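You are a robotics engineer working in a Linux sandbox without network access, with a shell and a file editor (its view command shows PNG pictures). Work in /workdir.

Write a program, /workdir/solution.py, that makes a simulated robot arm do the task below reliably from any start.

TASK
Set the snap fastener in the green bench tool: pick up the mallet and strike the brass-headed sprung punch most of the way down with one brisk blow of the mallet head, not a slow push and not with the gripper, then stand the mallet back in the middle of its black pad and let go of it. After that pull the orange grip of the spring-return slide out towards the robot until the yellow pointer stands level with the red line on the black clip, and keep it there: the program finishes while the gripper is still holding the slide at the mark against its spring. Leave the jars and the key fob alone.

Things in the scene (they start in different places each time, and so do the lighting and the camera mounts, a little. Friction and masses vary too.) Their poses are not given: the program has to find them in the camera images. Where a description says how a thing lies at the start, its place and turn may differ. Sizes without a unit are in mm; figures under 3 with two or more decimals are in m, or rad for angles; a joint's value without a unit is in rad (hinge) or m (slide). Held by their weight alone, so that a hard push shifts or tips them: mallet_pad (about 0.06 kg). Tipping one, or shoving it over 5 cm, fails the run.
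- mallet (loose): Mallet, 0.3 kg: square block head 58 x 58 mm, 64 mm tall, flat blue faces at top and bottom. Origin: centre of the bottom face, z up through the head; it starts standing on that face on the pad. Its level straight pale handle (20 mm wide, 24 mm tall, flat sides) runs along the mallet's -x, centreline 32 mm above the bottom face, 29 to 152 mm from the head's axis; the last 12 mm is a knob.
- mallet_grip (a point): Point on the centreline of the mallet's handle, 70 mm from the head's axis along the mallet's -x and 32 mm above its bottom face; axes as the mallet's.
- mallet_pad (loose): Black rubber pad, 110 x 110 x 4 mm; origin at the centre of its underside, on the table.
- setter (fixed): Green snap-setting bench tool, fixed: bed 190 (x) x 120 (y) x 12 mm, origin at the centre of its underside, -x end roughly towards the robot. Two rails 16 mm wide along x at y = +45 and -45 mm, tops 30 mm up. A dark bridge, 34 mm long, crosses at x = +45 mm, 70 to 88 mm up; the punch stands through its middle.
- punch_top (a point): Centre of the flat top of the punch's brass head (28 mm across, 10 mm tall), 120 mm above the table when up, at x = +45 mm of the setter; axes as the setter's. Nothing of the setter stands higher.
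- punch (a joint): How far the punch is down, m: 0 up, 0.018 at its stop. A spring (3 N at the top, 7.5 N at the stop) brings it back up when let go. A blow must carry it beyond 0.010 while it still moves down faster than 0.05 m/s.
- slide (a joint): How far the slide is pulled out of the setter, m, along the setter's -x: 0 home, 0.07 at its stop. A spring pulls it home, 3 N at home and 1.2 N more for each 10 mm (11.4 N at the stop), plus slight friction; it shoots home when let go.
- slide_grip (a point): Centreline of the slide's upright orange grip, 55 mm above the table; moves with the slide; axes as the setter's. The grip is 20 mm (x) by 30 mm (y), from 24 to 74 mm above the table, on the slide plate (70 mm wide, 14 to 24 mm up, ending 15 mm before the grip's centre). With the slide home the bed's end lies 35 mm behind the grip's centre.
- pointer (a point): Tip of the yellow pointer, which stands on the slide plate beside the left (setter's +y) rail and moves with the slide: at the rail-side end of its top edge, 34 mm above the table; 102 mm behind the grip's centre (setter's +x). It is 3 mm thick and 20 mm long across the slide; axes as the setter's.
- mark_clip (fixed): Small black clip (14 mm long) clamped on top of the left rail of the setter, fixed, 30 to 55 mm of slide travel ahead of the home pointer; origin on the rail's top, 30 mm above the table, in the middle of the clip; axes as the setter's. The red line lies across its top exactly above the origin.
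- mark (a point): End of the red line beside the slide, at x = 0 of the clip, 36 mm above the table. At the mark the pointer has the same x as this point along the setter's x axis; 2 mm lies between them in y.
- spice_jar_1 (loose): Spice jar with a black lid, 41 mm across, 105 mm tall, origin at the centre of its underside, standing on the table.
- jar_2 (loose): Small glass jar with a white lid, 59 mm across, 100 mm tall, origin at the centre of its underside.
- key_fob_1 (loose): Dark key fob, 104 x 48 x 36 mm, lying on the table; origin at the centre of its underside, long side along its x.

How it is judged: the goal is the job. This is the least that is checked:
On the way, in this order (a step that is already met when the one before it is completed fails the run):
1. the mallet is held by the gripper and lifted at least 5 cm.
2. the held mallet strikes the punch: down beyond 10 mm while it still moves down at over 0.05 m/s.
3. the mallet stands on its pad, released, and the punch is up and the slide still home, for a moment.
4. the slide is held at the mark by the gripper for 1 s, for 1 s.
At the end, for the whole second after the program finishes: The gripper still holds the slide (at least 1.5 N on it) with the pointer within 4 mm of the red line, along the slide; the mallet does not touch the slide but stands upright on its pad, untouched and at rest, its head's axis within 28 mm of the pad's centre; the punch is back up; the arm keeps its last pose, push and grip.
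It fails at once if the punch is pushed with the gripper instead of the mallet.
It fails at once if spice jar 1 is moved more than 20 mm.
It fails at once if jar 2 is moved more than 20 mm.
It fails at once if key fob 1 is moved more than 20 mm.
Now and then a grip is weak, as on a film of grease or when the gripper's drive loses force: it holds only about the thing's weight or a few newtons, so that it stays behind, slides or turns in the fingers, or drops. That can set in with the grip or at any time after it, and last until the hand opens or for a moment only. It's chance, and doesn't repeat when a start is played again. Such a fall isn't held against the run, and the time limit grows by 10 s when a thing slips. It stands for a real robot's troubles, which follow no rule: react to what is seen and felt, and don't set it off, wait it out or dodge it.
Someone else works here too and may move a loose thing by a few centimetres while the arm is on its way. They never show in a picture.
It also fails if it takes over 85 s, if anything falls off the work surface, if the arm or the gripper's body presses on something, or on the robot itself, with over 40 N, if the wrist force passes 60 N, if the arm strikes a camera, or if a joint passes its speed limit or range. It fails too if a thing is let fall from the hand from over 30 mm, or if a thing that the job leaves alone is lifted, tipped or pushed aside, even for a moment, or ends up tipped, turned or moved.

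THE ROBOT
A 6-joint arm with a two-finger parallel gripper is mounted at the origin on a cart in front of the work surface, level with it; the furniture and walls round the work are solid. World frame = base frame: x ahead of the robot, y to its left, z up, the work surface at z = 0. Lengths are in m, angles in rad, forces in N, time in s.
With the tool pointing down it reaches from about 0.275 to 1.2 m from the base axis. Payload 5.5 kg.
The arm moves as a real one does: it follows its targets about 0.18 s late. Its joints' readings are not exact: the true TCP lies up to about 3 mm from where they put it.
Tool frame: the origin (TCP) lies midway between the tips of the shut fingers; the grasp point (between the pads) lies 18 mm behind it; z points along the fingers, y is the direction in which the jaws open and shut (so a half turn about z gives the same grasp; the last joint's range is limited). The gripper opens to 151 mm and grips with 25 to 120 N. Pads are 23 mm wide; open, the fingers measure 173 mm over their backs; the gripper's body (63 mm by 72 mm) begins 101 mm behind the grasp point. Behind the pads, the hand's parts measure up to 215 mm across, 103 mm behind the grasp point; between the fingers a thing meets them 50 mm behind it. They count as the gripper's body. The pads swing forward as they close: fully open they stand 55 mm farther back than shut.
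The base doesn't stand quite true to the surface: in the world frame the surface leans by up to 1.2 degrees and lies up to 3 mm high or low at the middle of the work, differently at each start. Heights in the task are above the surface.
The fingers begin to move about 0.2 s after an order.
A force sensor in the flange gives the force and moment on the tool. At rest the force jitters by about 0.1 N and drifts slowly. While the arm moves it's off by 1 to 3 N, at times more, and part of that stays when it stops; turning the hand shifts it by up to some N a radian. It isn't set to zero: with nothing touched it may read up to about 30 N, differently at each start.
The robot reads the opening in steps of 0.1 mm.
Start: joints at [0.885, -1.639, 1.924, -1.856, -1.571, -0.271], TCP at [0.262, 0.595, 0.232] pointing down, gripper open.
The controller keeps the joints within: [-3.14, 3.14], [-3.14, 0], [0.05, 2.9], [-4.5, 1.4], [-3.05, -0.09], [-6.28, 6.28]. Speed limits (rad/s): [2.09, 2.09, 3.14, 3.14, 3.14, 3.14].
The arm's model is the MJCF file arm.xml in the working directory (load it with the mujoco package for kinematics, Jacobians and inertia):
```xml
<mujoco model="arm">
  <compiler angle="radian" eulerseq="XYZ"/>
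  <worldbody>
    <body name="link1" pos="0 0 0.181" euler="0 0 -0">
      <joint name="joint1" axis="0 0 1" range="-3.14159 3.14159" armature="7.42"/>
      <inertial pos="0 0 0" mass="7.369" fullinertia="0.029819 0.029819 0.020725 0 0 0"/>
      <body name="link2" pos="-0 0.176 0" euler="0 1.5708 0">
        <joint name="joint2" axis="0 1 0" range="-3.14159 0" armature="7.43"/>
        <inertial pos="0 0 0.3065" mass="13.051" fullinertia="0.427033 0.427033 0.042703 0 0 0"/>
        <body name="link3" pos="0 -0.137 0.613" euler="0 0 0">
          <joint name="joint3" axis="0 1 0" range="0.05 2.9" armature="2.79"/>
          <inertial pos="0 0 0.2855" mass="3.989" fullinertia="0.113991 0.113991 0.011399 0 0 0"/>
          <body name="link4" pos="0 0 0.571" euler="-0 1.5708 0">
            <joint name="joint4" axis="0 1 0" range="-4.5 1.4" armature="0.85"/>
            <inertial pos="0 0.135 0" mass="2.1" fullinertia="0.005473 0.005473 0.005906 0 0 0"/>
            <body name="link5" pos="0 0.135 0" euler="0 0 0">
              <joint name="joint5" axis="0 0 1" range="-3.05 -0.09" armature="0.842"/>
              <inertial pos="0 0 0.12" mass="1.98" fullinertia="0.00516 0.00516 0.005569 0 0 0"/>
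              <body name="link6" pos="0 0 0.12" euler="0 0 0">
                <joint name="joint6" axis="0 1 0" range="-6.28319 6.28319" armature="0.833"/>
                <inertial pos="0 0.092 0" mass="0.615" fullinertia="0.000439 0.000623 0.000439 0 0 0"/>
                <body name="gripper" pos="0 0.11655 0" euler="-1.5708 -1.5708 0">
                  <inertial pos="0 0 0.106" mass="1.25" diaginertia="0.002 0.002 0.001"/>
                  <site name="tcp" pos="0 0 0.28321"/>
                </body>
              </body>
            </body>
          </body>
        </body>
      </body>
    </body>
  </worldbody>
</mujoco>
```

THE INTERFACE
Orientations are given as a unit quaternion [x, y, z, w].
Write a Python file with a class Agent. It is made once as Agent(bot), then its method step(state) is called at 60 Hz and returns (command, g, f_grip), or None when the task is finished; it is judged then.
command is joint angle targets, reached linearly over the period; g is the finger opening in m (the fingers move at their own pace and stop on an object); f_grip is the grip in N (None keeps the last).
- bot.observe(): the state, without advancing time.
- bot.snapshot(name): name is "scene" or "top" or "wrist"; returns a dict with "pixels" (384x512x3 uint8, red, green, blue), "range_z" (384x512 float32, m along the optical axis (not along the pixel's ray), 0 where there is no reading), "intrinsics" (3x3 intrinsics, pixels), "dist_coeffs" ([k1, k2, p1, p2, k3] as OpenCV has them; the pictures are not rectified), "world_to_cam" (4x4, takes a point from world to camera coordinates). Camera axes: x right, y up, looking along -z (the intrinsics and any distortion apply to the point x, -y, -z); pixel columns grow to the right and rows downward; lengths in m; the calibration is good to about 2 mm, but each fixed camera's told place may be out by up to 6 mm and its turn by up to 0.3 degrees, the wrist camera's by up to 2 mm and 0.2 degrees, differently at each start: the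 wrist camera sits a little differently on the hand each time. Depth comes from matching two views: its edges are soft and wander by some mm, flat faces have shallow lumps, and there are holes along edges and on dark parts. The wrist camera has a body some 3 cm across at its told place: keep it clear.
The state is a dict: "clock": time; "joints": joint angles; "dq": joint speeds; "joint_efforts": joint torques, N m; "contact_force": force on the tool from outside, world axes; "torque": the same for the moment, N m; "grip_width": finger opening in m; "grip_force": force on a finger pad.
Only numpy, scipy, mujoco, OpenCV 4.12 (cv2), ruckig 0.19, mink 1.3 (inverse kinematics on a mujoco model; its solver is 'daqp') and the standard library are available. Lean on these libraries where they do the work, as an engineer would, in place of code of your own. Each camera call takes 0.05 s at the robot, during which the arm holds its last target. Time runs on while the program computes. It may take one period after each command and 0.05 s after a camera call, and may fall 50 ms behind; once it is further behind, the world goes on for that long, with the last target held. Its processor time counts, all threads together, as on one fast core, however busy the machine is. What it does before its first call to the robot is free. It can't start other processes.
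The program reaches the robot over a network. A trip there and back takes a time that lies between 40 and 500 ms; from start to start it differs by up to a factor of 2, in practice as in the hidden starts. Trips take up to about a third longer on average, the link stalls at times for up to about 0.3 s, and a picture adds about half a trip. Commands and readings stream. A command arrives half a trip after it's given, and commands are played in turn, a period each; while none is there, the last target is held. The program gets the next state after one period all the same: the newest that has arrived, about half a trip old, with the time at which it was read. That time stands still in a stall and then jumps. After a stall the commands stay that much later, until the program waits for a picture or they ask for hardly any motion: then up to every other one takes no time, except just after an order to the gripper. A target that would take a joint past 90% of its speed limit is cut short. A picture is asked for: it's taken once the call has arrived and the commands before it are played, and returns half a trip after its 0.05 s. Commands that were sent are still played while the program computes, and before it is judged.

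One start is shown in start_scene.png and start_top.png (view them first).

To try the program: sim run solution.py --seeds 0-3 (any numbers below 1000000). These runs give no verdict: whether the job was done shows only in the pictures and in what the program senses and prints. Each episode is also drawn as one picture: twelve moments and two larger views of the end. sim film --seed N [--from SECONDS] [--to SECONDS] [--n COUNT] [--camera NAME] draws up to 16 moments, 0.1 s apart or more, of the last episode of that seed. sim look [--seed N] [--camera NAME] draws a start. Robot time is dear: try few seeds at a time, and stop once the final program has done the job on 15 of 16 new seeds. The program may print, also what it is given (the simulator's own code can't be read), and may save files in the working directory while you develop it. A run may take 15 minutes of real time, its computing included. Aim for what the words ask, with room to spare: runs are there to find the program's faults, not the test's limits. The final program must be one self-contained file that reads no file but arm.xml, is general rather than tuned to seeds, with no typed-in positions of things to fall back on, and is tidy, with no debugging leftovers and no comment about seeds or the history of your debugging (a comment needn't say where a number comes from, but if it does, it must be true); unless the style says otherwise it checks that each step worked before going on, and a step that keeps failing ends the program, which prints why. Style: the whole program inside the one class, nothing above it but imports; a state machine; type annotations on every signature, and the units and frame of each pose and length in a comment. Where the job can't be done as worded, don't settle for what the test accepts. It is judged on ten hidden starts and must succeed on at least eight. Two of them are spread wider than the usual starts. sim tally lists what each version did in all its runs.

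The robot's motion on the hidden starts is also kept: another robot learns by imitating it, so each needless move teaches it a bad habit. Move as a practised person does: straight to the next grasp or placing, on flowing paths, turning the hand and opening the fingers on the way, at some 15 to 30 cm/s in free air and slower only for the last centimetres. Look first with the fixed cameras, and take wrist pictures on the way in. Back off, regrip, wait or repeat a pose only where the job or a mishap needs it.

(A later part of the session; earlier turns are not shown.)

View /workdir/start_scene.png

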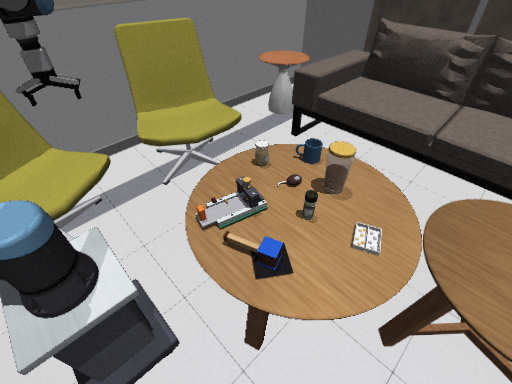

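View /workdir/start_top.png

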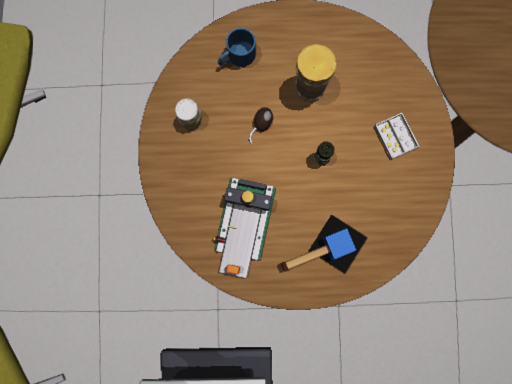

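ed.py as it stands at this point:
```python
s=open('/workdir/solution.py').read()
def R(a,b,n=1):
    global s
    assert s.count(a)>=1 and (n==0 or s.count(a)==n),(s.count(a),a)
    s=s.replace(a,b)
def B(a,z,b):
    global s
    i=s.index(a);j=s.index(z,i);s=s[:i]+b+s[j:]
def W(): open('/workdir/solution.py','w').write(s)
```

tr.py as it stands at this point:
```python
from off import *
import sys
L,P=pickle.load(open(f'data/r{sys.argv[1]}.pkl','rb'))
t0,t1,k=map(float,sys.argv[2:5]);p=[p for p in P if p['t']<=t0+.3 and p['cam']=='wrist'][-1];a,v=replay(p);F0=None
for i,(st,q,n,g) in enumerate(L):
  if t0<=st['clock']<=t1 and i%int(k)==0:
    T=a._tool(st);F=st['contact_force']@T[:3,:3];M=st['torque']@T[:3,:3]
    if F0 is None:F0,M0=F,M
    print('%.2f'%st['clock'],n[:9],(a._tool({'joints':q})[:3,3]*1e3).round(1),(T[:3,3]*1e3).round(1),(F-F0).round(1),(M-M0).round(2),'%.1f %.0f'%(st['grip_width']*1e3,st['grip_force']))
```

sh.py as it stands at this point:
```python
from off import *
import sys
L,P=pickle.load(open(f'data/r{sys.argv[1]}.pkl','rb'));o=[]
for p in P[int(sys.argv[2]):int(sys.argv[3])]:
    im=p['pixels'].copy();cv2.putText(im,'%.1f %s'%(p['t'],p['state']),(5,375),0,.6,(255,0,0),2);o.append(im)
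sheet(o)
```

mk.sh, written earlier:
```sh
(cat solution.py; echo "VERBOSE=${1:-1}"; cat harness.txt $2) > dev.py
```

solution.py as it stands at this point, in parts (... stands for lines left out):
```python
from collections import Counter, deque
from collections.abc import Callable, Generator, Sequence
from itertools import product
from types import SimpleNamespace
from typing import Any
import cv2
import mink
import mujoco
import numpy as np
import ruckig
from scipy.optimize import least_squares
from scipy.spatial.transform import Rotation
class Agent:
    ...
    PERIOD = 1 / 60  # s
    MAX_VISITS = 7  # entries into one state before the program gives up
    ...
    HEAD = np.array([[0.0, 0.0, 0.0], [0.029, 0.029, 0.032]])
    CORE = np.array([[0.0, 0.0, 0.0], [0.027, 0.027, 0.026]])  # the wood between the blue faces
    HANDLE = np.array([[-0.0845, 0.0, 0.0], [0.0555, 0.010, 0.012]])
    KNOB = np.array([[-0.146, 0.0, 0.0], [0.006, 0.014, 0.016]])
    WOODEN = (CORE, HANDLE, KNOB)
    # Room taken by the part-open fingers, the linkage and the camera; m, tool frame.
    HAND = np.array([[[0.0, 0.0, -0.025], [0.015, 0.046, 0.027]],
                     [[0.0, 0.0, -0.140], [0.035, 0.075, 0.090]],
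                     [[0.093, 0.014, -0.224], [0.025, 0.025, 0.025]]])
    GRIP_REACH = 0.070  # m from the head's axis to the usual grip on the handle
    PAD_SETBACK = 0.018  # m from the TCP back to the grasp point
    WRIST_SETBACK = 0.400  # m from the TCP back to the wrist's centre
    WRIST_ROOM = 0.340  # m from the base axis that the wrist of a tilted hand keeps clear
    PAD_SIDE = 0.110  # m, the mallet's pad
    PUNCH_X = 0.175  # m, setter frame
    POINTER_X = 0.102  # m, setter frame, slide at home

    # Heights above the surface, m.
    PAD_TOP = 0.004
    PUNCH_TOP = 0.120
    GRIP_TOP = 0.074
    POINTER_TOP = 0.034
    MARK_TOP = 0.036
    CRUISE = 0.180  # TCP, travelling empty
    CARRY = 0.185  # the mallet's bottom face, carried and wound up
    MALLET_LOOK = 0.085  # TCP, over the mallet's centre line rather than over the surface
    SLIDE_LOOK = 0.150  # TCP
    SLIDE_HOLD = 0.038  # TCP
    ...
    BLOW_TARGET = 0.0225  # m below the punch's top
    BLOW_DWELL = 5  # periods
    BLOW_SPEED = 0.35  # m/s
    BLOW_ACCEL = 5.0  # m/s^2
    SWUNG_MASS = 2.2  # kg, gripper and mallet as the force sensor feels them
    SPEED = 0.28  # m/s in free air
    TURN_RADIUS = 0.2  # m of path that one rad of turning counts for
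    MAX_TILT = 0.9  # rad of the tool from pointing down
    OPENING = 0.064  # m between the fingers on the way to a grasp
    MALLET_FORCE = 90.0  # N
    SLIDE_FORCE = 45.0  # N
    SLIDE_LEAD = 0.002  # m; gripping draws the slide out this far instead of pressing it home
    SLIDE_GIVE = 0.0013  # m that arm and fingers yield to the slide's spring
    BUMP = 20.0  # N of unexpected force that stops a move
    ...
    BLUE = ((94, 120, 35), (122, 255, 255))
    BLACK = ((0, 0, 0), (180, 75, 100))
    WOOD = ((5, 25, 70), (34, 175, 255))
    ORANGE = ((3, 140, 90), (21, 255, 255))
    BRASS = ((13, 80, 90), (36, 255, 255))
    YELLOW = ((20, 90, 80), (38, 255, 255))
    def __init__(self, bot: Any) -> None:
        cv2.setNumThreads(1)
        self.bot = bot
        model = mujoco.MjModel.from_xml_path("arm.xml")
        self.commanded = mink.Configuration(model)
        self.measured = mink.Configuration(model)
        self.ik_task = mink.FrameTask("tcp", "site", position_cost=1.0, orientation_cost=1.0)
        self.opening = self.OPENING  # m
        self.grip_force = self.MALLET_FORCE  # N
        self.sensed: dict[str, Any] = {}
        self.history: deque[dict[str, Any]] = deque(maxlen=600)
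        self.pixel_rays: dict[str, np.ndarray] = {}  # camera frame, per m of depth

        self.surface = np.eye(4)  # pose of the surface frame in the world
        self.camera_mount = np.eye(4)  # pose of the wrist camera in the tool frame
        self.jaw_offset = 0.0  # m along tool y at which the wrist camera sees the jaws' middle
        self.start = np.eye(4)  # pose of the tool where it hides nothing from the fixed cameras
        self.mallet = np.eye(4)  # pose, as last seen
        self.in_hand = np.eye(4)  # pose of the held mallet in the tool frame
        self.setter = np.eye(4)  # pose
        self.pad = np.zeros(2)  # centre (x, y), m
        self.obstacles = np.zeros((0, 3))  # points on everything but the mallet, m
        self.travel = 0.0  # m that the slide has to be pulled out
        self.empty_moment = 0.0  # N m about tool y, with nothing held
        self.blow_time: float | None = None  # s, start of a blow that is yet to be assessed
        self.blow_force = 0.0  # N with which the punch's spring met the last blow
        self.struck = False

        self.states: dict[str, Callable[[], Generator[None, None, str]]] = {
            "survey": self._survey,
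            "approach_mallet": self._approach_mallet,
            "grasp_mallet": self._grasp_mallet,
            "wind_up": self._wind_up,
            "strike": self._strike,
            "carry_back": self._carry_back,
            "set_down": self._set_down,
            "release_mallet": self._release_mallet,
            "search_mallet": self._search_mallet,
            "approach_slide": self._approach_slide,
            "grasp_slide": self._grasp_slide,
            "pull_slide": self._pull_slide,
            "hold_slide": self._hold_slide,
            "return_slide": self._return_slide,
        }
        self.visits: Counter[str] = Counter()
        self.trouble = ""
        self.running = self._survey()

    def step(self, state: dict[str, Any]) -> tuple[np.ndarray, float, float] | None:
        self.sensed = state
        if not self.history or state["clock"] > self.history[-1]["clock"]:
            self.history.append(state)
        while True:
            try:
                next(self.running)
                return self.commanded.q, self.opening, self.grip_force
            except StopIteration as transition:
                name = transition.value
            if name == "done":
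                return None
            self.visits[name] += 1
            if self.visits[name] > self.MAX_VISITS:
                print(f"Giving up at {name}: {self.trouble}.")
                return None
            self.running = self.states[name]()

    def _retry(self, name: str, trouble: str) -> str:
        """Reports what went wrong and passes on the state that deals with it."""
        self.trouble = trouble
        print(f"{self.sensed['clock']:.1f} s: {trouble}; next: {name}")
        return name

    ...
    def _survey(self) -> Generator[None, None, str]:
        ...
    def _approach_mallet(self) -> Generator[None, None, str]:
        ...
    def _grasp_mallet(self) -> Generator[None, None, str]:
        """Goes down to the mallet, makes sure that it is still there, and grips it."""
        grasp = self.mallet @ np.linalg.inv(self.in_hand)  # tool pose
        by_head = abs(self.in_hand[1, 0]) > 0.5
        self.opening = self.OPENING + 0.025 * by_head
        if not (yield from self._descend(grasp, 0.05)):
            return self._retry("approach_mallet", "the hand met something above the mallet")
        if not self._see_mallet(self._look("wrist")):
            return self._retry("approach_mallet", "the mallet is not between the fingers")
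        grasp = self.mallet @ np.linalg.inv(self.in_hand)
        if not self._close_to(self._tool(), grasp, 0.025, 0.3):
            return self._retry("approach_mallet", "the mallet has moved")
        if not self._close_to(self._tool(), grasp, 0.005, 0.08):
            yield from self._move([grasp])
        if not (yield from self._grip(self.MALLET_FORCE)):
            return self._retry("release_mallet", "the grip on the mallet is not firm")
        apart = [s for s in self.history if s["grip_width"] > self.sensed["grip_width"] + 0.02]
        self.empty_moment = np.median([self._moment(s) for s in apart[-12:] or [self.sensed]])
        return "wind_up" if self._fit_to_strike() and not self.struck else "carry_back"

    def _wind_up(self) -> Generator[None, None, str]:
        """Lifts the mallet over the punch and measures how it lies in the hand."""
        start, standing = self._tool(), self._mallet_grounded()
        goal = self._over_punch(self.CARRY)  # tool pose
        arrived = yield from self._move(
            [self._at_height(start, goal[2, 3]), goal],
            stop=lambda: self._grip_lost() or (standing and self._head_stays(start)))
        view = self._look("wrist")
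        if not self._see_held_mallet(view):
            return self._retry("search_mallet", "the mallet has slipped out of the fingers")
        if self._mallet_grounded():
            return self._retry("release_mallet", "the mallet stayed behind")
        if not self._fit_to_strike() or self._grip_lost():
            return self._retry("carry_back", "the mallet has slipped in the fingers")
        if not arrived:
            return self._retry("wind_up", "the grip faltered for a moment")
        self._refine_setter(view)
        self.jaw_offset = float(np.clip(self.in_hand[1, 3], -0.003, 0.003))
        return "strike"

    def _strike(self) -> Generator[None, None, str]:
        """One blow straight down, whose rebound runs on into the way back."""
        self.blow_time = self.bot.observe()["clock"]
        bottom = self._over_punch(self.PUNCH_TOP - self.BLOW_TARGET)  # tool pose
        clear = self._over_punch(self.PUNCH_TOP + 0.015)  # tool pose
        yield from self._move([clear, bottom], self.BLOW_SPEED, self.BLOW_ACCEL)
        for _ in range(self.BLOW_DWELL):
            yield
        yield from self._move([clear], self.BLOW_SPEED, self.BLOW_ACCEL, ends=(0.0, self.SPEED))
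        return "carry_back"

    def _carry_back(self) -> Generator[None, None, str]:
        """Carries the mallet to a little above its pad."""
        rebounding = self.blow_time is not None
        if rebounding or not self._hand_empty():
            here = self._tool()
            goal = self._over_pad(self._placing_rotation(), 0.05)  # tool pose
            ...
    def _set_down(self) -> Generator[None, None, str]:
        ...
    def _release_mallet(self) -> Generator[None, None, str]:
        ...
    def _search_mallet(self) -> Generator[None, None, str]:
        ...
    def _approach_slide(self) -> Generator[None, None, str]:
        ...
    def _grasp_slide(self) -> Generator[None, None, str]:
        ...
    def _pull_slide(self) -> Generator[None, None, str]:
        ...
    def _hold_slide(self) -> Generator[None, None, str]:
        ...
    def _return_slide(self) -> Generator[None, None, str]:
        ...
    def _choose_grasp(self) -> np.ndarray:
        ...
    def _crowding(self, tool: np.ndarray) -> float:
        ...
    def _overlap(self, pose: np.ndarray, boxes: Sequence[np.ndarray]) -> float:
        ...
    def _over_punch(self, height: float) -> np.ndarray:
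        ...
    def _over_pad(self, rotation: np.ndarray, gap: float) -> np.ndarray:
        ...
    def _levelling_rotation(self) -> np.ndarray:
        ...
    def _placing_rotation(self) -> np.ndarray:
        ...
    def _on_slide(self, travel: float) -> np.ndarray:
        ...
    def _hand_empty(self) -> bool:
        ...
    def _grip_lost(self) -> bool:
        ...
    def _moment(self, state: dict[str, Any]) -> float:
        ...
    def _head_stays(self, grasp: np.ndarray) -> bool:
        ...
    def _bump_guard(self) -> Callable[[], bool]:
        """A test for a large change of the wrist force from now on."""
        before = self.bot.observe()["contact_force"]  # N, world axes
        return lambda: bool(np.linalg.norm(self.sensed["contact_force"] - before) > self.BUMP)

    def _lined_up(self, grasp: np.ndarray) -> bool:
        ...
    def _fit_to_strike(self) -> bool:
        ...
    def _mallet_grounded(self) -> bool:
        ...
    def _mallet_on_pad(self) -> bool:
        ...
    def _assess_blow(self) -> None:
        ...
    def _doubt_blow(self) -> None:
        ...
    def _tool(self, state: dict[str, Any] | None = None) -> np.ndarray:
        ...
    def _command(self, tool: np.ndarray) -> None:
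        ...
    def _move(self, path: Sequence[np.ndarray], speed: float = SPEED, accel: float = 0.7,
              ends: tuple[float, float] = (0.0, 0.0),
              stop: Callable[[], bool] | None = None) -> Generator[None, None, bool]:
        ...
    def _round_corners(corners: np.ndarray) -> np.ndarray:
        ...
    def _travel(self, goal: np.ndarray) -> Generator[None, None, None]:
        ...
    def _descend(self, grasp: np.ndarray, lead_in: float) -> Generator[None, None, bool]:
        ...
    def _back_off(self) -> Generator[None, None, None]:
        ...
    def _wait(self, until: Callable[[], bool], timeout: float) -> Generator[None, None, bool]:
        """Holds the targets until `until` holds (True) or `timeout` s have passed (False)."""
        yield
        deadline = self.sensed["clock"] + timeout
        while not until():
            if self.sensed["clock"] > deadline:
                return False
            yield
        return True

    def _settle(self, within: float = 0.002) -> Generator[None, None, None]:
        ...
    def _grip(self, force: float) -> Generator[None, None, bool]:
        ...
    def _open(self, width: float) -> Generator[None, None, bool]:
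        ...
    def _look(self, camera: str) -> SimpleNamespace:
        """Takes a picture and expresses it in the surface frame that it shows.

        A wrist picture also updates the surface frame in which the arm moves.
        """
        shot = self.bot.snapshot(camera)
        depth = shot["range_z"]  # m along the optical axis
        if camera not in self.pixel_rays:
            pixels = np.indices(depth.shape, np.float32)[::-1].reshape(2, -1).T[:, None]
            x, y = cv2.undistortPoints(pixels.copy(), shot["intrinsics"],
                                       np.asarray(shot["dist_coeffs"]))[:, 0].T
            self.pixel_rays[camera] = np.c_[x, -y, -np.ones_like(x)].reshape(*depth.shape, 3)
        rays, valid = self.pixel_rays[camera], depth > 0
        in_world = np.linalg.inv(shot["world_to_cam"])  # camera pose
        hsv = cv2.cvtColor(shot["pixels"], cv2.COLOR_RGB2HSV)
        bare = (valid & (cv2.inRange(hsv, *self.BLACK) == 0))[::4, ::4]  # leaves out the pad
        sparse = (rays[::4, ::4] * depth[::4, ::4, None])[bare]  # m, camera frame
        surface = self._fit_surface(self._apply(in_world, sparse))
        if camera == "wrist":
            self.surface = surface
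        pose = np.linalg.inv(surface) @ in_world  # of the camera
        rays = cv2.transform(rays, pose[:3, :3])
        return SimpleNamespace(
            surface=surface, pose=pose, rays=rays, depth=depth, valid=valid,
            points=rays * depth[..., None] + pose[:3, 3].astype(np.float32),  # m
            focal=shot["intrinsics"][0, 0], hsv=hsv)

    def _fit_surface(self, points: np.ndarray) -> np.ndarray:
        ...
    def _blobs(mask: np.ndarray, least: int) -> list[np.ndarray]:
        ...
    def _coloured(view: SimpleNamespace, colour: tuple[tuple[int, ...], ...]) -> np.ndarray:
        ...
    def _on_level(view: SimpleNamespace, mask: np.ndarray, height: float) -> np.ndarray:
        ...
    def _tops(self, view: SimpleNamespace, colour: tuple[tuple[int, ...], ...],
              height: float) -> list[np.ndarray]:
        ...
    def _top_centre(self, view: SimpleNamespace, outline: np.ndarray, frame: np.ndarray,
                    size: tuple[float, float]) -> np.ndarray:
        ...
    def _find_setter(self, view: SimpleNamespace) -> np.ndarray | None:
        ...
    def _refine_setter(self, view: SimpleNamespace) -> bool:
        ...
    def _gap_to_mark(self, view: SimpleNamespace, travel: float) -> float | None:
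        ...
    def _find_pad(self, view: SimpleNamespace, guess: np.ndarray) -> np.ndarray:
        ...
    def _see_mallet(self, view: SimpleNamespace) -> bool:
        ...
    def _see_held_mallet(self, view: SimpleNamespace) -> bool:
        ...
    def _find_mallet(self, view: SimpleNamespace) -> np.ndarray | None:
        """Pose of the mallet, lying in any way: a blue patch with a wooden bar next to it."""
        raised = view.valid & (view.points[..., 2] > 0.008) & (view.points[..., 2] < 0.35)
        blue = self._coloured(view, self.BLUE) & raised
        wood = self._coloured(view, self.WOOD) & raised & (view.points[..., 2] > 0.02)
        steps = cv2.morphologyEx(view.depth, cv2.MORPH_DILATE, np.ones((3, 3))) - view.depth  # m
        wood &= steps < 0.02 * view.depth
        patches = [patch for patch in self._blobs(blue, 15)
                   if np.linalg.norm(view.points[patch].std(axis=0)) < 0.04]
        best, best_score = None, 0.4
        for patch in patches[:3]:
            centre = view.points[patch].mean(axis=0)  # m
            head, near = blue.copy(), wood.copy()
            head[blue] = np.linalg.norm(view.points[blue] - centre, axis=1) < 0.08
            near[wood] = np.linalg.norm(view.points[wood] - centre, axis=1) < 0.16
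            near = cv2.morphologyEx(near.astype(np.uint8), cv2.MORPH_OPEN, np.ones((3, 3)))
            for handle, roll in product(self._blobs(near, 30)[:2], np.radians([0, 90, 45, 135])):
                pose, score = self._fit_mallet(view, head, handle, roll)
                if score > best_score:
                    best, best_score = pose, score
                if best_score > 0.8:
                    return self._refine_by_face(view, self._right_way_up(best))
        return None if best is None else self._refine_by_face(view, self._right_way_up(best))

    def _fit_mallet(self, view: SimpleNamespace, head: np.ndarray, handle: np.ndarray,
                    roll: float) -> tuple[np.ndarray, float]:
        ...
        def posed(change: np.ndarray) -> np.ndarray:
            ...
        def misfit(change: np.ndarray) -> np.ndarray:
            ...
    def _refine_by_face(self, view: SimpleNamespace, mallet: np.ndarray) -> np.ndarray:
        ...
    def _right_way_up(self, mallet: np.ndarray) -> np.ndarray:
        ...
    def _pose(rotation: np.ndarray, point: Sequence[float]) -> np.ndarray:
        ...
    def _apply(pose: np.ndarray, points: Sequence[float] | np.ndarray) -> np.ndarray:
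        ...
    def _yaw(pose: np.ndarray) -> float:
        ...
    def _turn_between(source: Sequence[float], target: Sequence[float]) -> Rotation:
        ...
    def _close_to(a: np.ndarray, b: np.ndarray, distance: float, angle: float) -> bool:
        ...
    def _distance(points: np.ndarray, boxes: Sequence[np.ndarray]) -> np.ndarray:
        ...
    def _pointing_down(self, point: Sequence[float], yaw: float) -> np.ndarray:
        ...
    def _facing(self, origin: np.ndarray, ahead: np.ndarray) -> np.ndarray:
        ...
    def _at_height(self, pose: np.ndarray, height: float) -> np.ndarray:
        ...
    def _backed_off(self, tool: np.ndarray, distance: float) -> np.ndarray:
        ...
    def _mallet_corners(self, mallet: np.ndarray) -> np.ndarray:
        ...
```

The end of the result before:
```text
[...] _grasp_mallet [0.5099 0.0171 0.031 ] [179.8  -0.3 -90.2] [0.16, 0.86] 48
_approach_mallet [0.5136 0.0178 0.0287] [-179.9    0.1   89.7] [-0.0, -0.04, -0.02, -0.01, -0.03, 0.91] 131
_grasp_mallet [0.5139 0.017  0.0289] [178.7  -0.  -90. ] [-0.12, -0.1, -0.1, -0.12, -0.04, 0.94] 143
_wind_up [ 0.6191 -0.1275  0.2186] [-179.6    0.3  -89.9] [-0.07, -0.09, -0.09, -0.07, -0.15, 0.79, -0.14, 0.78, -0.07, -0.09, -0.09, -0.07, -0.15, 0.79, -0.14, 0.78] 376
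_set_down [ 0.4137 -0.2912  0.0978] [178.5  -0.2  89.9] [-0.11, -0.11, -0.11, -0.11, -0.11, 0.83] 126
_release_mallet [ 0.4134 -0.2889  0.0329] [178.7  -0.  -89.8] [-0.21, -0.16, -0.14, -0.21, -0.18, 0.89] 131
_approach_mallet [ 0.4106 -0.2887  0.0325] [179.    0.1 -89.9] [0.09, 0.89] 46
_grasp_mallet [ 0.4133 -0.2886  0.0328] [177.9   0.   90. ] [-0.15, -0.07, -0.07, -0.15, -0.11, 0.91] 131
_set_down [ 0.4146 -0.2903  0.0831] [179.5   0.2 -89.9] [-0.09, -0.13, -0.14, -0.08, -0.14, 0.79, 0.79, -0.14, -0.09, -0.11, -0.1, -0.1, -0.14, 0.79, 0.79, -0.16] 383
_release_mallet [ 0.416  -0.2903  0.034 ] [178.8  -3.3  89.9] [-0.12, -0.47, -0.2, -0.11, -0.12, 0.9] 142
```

```bash
cd /workdir; python - <<'E'
from ed import *
R('''        self.sensed = state
        if not self.history or state["clock"] > self.history[-1]["clock"]:
            self.history.append(state)
''','''        self._sense(state)
''')
R('''    def _retry(''','''    def _sense(self, state: dict[str, Any]) -> None:
        """Keeps a reading if it is newer than the last."""
        if not self.history or state["clock"] > self.sensed["clock"]:
            self.sensed = state
            self.history.append(state)

    def _retry(''')
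R('''        shot = self.bot.snapshot(camera)
''','''        shot = self.bot.snapshot(camera)
        self._sense(self.bot.observe())
''')
R('self.bot.observe()["clock"]','self.sensed["clock"]');R('self.bot.observe()["contact_force"]','self.sensed["contact_force"]')
R('''        if self._mallet_grounded():
''','''        if self._mallet_grounded() and self.mallet[2, 2] > np.cos(0.7):
''')
R('best_score > 0.8','best_score > 0.75')
W()
E
cat > f_b.txt <<'E'
    MODE={8348:'side',585:'handleup',4184:'moved',3993:'pivot',6236:'dropback'}
    def mode(s): return s.MODE[int(abs(s.bot.pics[1]['world_to_cam']).sum()*1e7)%10000]
    def first(s): return s.visits['release_mallet']==0
    def _find_mallet(s,v):
        m=super()._find_mallet(v)
        if m is not None and s.first() and s.mode()=='side': m=m@s._pose(Rotation.from_euler('x',np.pi/2).as_matrix(),[0,0,0]); m=s._right_way_up(m)
        if s.mode()=='moved' and len(s.bot.pics)==2: m[:2,3]+=[-.02,.04]
        return m
    def _choose_grasp(s):
        if s.first() and s.mode() in('handleup','pivot'):
            r,p=(.118,.8) if s.mode()=='handleup' else (.095,.5)
            return s._pointing_down([-r,0,0],0)@s._pose(Rotation.from_euler('y',p).as_matrix(),[0,0,0])@s._pose(np.eye(3),[0,0,.018])
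        return super()._choose_grasp()
    def _levelling_rotation(s):
        R=super()._levelling_rotation()
        if s.first() and s.mode()=='handleup': R=R@Rotation.from_euler('y',-np.pi/2).as_matrix()
        return R
    def _carry_back(s):
        if s.mode()=='moved': s.pad=s.pad+[.03,.025]
        if s.mode()=='pivot' and s.visits['carry_back']==1:
            s.in_hand=np.linalg.inv(Base._choose_grasp(s));return 'wind_up'
        return (yield from super()._carry_back())
    def fault(s,st,r):
        if s.mode()!='dropback':return r
        if s.done_fault is False and s.cur.__name__=='_carry_back' and st['clock']-s.t0>=.6: s.done_fault=st['clock'];print('FAULT')
        if s.done_fault and st['clock']-s.done_fault<.35 and r[1]==0: return r[0],.022,r[2]
        return r
E
sh mk.sh 1 f_b.txt; (sim run dev.py --seeds 14-16; sim run dev.py --seeds 3; sim run dev.py --seeds 5) | sed 's/ S \[.*//' | grep -v '_slide M'
```

```text
seed 14: ran (48.08 s, 0.95 s of it while the program computed)
  peaks (forces smoothed over 0.04 s; joint_speed as a share of its limit): {'wrist_N': 16.13, 'joint_speed': 0.55}
  printed:
      0.0 _approach_mallet M [ 509.9 -327.2   37.2] [-83.4  -5.   84.2] H [0. 0. 0.] [0. 0. 0.] pad [ 502. -321.]
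      4.5 _grasp_mallet M [ 503.4 -330.8   35.9] [-85.    0.3  89.3] H [ 0. -0. 16.] [  90.    0. -135.] pad [ 500. -329.]
      7.5 _carry_back M [ 501.3 -328.9   36. ] [-85.1   0.1  90.1] H [ 0. -0. 16.] [  90.    0. -135.] pad [ 500. -329.]
      9.3 _set_down M [ 496.1 -326.1   80.3] [-85.1   1.5   3.9] H [-0.9 -3.8 19.7] [  89.5   -0.5 -133.8] pad [ 506. -331.]
      10.7 _release_mallet M [ 496.1 -326.1   80.3] [-85.1   1.5   3.9] H [-0.9 -3.8 19.7] [  89.5   -0.5 -133.8] pad [ 506. -331.]
      11.2 _approach_mallet M [ 507.1 -323.6   31.7] [-84.1   0.5  90.7] H [-0. -0. 16.] [ -90.    0. -135.] pad [ 506. -331.]
      14.9 _grasp_mallet M [ 507.4 -335.7   33. ] [-83.5  -0.3  90.2] H [-0. -0. 16.] [ -90.    0. -135.] pad [ 502. -331.]
      18.0 _carry_back M [ 504.9 -333.4   34. ] [-84.3  -0.6  90. ] H [-0. -0. 16.] [ -90.    0. -135.] pad [ 502. -331.]
      19.7 _set_down M [ 501.3 -332.4   85.1] [-83.2   1.    2.7] H [ 0.4 -0.5 16.3] [ -89.9   -0.4 -134.8] pad [ 506. -331.]
      21.1 _release_mallet M [ 501.3 -332.4   85.1] [-83.2   1.    2.7] H [ 0.4 -0.5 16.3] [ -89.9   -0.4 -134.8] pad [ 506. -331.]
      21.6 _approach_mallet M [ 507.5 -331.    35.9] [-82.2   0.    0. ] H [ 70.   0. -18.] [   0.    0. -180.] pad [ 506. -331.]
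      23.8 _grasp_mallet M [ 503.5 -330.4   35.8] [-83.5   0.    0. ] H [ 70.   0. -18.] [   0.    0. -180.] pad [ 502. -329.]
      26.3 _wind_up M [ 502.9 -329.4   35.9] [-82.7   0.    0. ] H [ 70.   0. -18.] [   0.    0. -180.] pad [ 502. -329.]
    26.9 s: the mallet stayed behind; next: release_mallet
      26.6 _release_mallet M [ 503.7 -329.4   35.9] [-83.7  -0.3   0.3] H [69.2 -0.5 -8.3] [   0.2    0.3 -179.7] pad [ 502. -329.]
      27.4 _grasp_mallet M [ 503.7 -329.5   35.9] [-83.7   0.    0. ] H [ 70.   0. -18.] [   0.    0. -180.] pad [ 502. -329.]
      29.4 _wind_up M [ 503.7 -329.5   35.9] [-83.6   0.    0. ] H [ 70.   0. -18.] [   0.    0. -180.] pad [ 502. -329.]
    30.0 s: the mallet stayed behind; next: release_mallet
      29.7 _release_mallet M [ 503.9 -329.7   35.9] [-83.6  -0.2   0.2] H [70.4 -0.4 -6.6] [  -0.1    0.3 -179.8] pad [ 502. -329.]
      30.5 _grasp_mallet M [ 504.  -329.8   35.9] [-83.3   0.    0. ] H [ 70.   0. -18.] [   0.    0. -180.] pad [ 502. -329.]
      32.5 _wind_up M [ 503.9 -329.8   35.9] [-83.6   0.    0. ] H [ 70.   0. -18.] [   0.    0. -180.] pad [ 502. -329.]
      34.5 _strike M [667.  -80.6 214.1] [-83.7   0.   -0.1] H [ 69.8  -0.4 -16.8] [   0.4    0.2 -179.9] pad [ 502. -329.]
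      35.4 _carry_back M [667.  -80.6 214.1] [-83.7   0.   -0.1] H [ 69.8  -0.4 -16.8] [   0.4    0.2 -179.9] pad [ 502. -329.]
    Blow: 14.9 mm deep, 0.11 m/s past 11 mm, 5.3 N: good.
      37.2 _set_down M [ 501.7 -328.2   96.6] [-83.6  -0.1   0.2] H [ 69.9  -0.1 -16.8] [   0.2    0.1 -179.8] pad [ 502. -329.]
      38.6 _release_mallet M [ 501.7 -328.2   96.6] [-83.6  -0.1   0.2] H [ 69.9  -0.1 -16.8] [   0.2    0.1 -179.8] pad [ 502. -329.]
    Holding the slide 0.9 mm from the mark.
    data/r8348.pkl
seed 15: stopped at 6.96 s: the arm or the gripper's body pressed on something with over 40 N (6.96 s, 0.15 s of it while the program computed)
  peaks (forces smoothed over 0.04 s; joint_speed as a share of its limit): {'wrist_N': 7.96, 'joint_speed': 0.74}
  printed:
      0.0 _approach_mallet M [ 479.  -397.3   36.6] [-59.9  -2.3  -4.9] H [0. 0. 0.] [0. 0. 0.] pad [ 473. -399.]
      4.9 _grasp_mallet M [ 482.  -400.8   36.4] [-60.2   0.    0. ] H [82.2 -0.  66.6] [   0.   -45.8 -180. ] pad [ 477. -405.]
seed 16: ran (25.22 s, 0.2 s of it while the program computed)
  peaks (forces smoothed over 0.04 s; joint_speed as a share of its limit): {'wrist_N': 15.71, 'joint_speed': 0.39}
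  printed:
      0.0 _approach_mallet M [ 577.5 -225.4   34.6] [-9.5  3.8 -0. ] H [0. 0. 0.] [0. 0. 0.] pad [ 606. -263.]
      4.3 _grasp_mallet M [ 601.5 -265.9   37. ] [-10.2  -0.1  -2.8] H [ 70.   0. -18.] [   0.    0. -180.] pad [ 608. -265.]
      8.8 _wind_up M [ 602.2 -258.8   36.4] [-9.1  0.   0. ] H [ 70.   0. -18.] [   0.    0. -180.] pad [ 608. -265.]
      10.6 _strike M [676.9 -43.3 214.9] [-9.3  0.1  0. ] H [ 69.9  -1.  -16.9] [  0.3   0.  179.9] pad [ 608. -265.]
      11.5 _carry_back M [676.9 -43.3 214.9] [-9.3  0.1  0. ] H [ 69.9  -1.  -16.9] [  0.3   0.  179.9] pad [ 638. -240.]
    Blow: 15.2 mm deep, 0.09 m/s past 11 mm, 4.7 N: good.
      12.9 _set_down M [ 636.7 -240.3   95.6] [-32.2  -0.2   0.1] H [ 69.9   0.1 -16.8] [   0.3    0.1 -179.9] pad [ 610. -260.]
      15.2 _release_mallet M [ 614.1 -256.5   68.8] [-41.8   0.1  -0.1] H [ 69.8  -0.7 -16.8] [  0.2   0.  180. ] pad [ 610. -260.]
    Holding the slide 0.1 mm from the mark.
    data/r4184.pkl
seed 14 drawn, picture: /workdir/pics/film_37_14.png
seed 15 drawn, picture: /workdir/pics/film_37_15.png
seed 16 drawn, picture: /workdir/pics/film_37_16.png
3 run
seed 3: ran (33.32 s, 0.36 s of it while the program computed)
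  peaks (forces smoothed over 0.04 s; joint_speed as a share of its limit): {'wrist_N': 20.23, 'joint_speed': 0.48}
  printed:
      0.0 _approach_mallet M [ 521.2 -364.7   34.6] [-36.2   3.5   6.8] H [0. 0. 0.] [0. 0. 0.] pad [ 525. -365.]
      4.7 _grasp_mallet M [ 524.1 -360.6   35.9] [-37.2   0.    0. ] H [83.4  0.  27.5] [   0.   -28.6 -180. ] pad [ 525. -363.]
      7.3 _wind_up M [ 521.4 -357.9   35.9] [-37.3   0.    0. ] H [ 70.   0. -18.] [   0.    0. -180.] pad [ 525. -363.]
    9.8 s: the mallet has slipped in the fingers; next: carry_back
      9.6 _carry_back M [704.5 -55.4 171.8] [-37.   28.3   0.6] H [79.2 -0.8 27.4] [   0.   -28.9 -179.7] pad [ 525. -363.]
      12.1 _set_down M [ 525.4 -361.4   96.1] [-37.3  -0.   -0.2] H [79.2 -0.8 27.5] [   0.   -28.9 -179.7] pad [ 523. -361.]
      13.4 _release_mallet M [ 525.4 -361.4   96.1] [-37.3  -0.   -0.2] H [79.2 -0.8 27.5] [   0.   -28.9 -179.7] pad [ 523. -361.]
      13.8 _approach_mallet M [ 523.  -360.6   35.9] [-37.1   0.    0. ] H [ 70.   0. -18.] [   0.    0. -180.] pad [ 523. -361.]
      15.2 _grasp_mallet M [ 525.3 -362.4   35.9] [-37.3   0.    0. ] H [ 70.   0. -18.] [   0.    0. -180.] pad [ 523. -361.]
      17.4 _wind_up M [ 525.3 -362.1   35.9] [-37.2   0.    0. ] H [ 70.   0. -18.] [   0.    0. -180.] pad [ 523. -361.]
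      19.6 _strike M [698.7 -47.9 209.8] [-37.4   2.2   0.1] H [ 70.5  -0.6 -12.5] [   0.2   -2.  -180. ] pad [ 523. -361.]
      20.5 _carry_back M [698.7 -47.9 209.8] [-37.4   2.2   0.1] H [ 70.5  -0.6 -12.5] [   0.2   -2.  -180. ] pad [ 523. -361.]
    Blow: 16.3 mm deep, 0.10 m/s past 11 mm, 5.5 N: good.
      22.4 _set_down M [ 522.8 -359.2   95.5] [-36.8  -0.1  -0. ] H [ 70.   -0.6 -12.5] [  -0.5   -2.  -179.9] pad [ 523. -361.]
      23.7 _release_mallet M [ 522.8 -359.2   95.5] [-36.8  -0.1  -0. ] H [ 70.   -0.6 -12.5] [  -0.5   -2.  -179.9] pad [ 523. -361.]
    Holding the slide 0.1 mm from the mark.
    data/r3993.pkl
seed 3 drawn, picture: /workdir/pics/film_38_3.png
1 run
seed 5: ran (30.77 s, 0.45 s of it while the program computed)
  peaks (forces smoothed over 0.04 s; joint_speed as a share of its limit): {'wrist_N': 15.16, 'joint_speed': 0.51}
  printed:
      0.0 _approach_mallet M [ 506.8 -373.3   35.5] [-75.9  -0.3  12.6] H [0. 0. 0.] [0. 0. 0.] pad [ 505. -373.]
      4.9 _grasp_mallet M [ 510.6 -373.5   35.9] [-75.5   0.    0. ] H [ 70.   0. -18.] [   0.    0. -180.] pad [ 505. -379.]
      7.3 _wind_up M [ 511. -373.   36.] [-75.6   0.    0. ] H [ 70.   0. -18.] [   0.    0. -180.] pad [ 505. -379.]
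      9.2 _strike M [ 618.3 -161.9  213.8] [-75.6   0.1  -0.1] H [ 69.7  -0.2 -16.7] [  0.1   0.  180. ] pad [ 505. -379.]
      10.0 _carry_back M [ 618.3 -161.9  213.8] [-75.6   0.1  -0.1] H [ 69.7  -0.2 -16.7] [  0.1   0.  180. ] pad [ 505. -379.]
    FAULT
    Blow: 15.9 mm deep, 0.11 m/s past 11 mm, 5.4 N: good.
    11.7 s: the mallet has dropped; next: search_mallet
      11.7 _search_mallet M [ 512.9 -366.3  174.9] [-75.6  -0.    0. ] H [ 69.7  -0.2 -16.7] [  0.1   0.  180. ] pad [ 505. -379.]
      12.2 _approach_mallet M [ 470.4 -268.7   26.4] [ 3.5  1.  88.3] H [ 69.7  -0.2 -16.7] [  0.1   0.  180. ] pad [ 505. -379.]
      14.1 _grasp_mallet M [ 461.9 -274.8   43.7] [ 4.2  2.1 89.6] H [-0. -0. 16.] [ -90.    0. -135.] pad [ 505. -379.]
      17.4 _carry_back M [ 465.4 -273.4   31.2] [ 3.9  0.2 89.9] H [-0. -0. 16.] [ -90.    0. -135.] pad [ 505. -379.]
      19.9 _set_down M [ 505.9 -380.1   89.3] [4.1 1.1 1.1] H [-0.2 -0.3 17.8] [ -90.6   -0.1 -134.3] pad [ 507. -375.]
      21.1 _release_mallet M [ 505.9 -380.1   89.3] [4.1 1.1 1.1] H [-0.2 -0.3 17.8] [ -90.6   -0.1 -134.3] pad [ 507. -375.]
    Holding the slide 0.7 mm from the mark.
    data/r6236.pkl
seed 5 drawn, picture: /workdir/pics/film_39_5.png
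1 run
```

```bash
cd /workdir; python tr.py 4184 3.6 8.9 14; sed -i 's/WRIST_ROOM = 0.340/WRIST_ROOM = 0.390/' solution.py; sed -i "s/585:'handleup'/8020:'handleup'/" f_b.txt; sh mk.sh 1 f_b.txt; sim run dev.py --seeds 2 | sed 's/ S \[.*//' | grep -v '_slide M'; python sh.py 8020 4 13
```

View /workdir/pics/a.png

```text
seed 2: ran (36.69 s, 0.33 s of it while the program computed)
  peaks (forces smoothed over 0.04 s; joint_speed as a share of its limit): {'wrist_N': 12.75, 'joint_speed': 0.71}
  printed:
      0.0 _approach_mallet M [ 626.3 -341.1   36.8] [-65.    4.6  -2.9] H [0. 0. 0.] [0. 0. 0.] pad [ 620. -349.]
      4.9 _grasp_mallet M [ 616.1 -347.5   36. ] [-66.7   0.    0. ] H [82.2 -0.  66.6] [   0.   -45.8 -180. ] pad [ 616. -351.]
      7.9 _carry_back M [ 617.6 -345.6   36. ] [-66.1   0.    0. ] H [82.2 -0.  66.6] [   0.   -45.8 -180. ] pad [ 616. -351.]
      9.8 _set_down M [ 617.6 -351.4   78.8] [-55.6  87.1  10.7] H [81.  -1.9 67.3] [  -0.2  -45.6 -179.8] pad [ 616. -353.]
      11.0 _release_mallet M [ 617.6 -351.4   78.8] [-55.6  87.1  10.7] H [81.  -1.9 67.3] [  -0.2  -45.6 -179.8] pad [ 616. -353.]
      11.4 _grasp_mallet M [ 616.5 -355.    37.8] [21.2 88.3 87.2] H [82.2 -0.  66.6] [   0.   -45.8 -180. ] pad [ 616. -353.]
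      13.0 _carry_back M [ 615.3 -355.6   36.9] [14.5 89.6 80.2] H [82.2 -0.  66.6] [   0.   -45.8 -180. ] pad [ 616. -353.]
      14.8 _set_down M [ 618.2 -356.    56.5] [-65.4  13.7  -0.7] H [63.6  0.7 86.1] [  1.7 -56.9 178.7] pad [ 614. -349.]
      16.7 _release_mallet M [ 615.  -350.9   65.5] [-65.8   6.8  -0.7] H [63.5  1.  86.4] [  3.1 -56.6 177.3] pad [ 614. -349.]
      17.2 _approach_mallet M [ 612.3 -345.8   36.1] [-63.9   0.    0. ] H [ 70.   0. -18.] [   0.    0. -180.] pad [ 614. -349.]
      18.9 _grasp_mallet M [ 612.4 -348.    36. ] [-64.9   0.    0. ] H [ 70.   0. -18.] [   0.    0. -180.] pad [ 616. -351.]
      21.4 _wind_up M [ 612.8 -347.2   36. ] [-64.9   0.    0. ] H [ 70.   0. -18.] [   0.    0. -180.] pad [ 616. -351.]
      23.3 _strike M [ 666.2 -104.7  214.2] [-65.    0.1   0. ] H [ 69.9  -0.3 -16.9] [   0.1    0.  -179.9] pad [ 616. -351.]
      24.1 _carry_back M [ 666.2 -104.7  214.2] [-65.    0.1   0. ] H [ 69.9  -0.3 -16.9] [   0.1    0.  -179.9] pad [ 616. -351.]
    Blow: 15.8 mm deep, 0.10 m/s past 11 mm, 6.0 N: good.
      25.7 _set_down M [ 616.3 -349.7   96.6] [-64.9  -0.    0.1] H [ 69.9  -0.6 -16.9] [   0.     0.  -179.9] pad [ 616. -351.]
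      27.0 _release_mallet M [ 616.3 -349.7   96.6] [-64.9  -0.    0.1] H [ 69.9  -0.6 -16.9] [   0.     0.  -179.9] pad [ 616. -351.]
    Holding the slide 0.3 mm from the mark.
    data/r8020.pkl
seed 2 drawn, picture: /workdir/pics/film_40_2.png
1 run
Traceback (most recent call last):
  File "/workdir/tr.py", line 4, in <module>
    t0,t1,k=map(float,sys.argv[2:5]);p=[p for p in P if p['t']<=t0+.3 and p['cam']=='wrist'][-1];a,v=replay(p);F0=None
                                                                                                     ~~~~~~^^^
  File "/workdir/off.py", line 17, in replay
    return a,a._look(p['cam'])
             ~~~~~~~^^^^^^^^^^
  File "/workdir/solution.py", line 657, in _look
    self._sense(self.bot.observe())
                ^^^^^^^^^^^^^^^^
AttributeError: 'Bot' object has no attribute 'observe'
```

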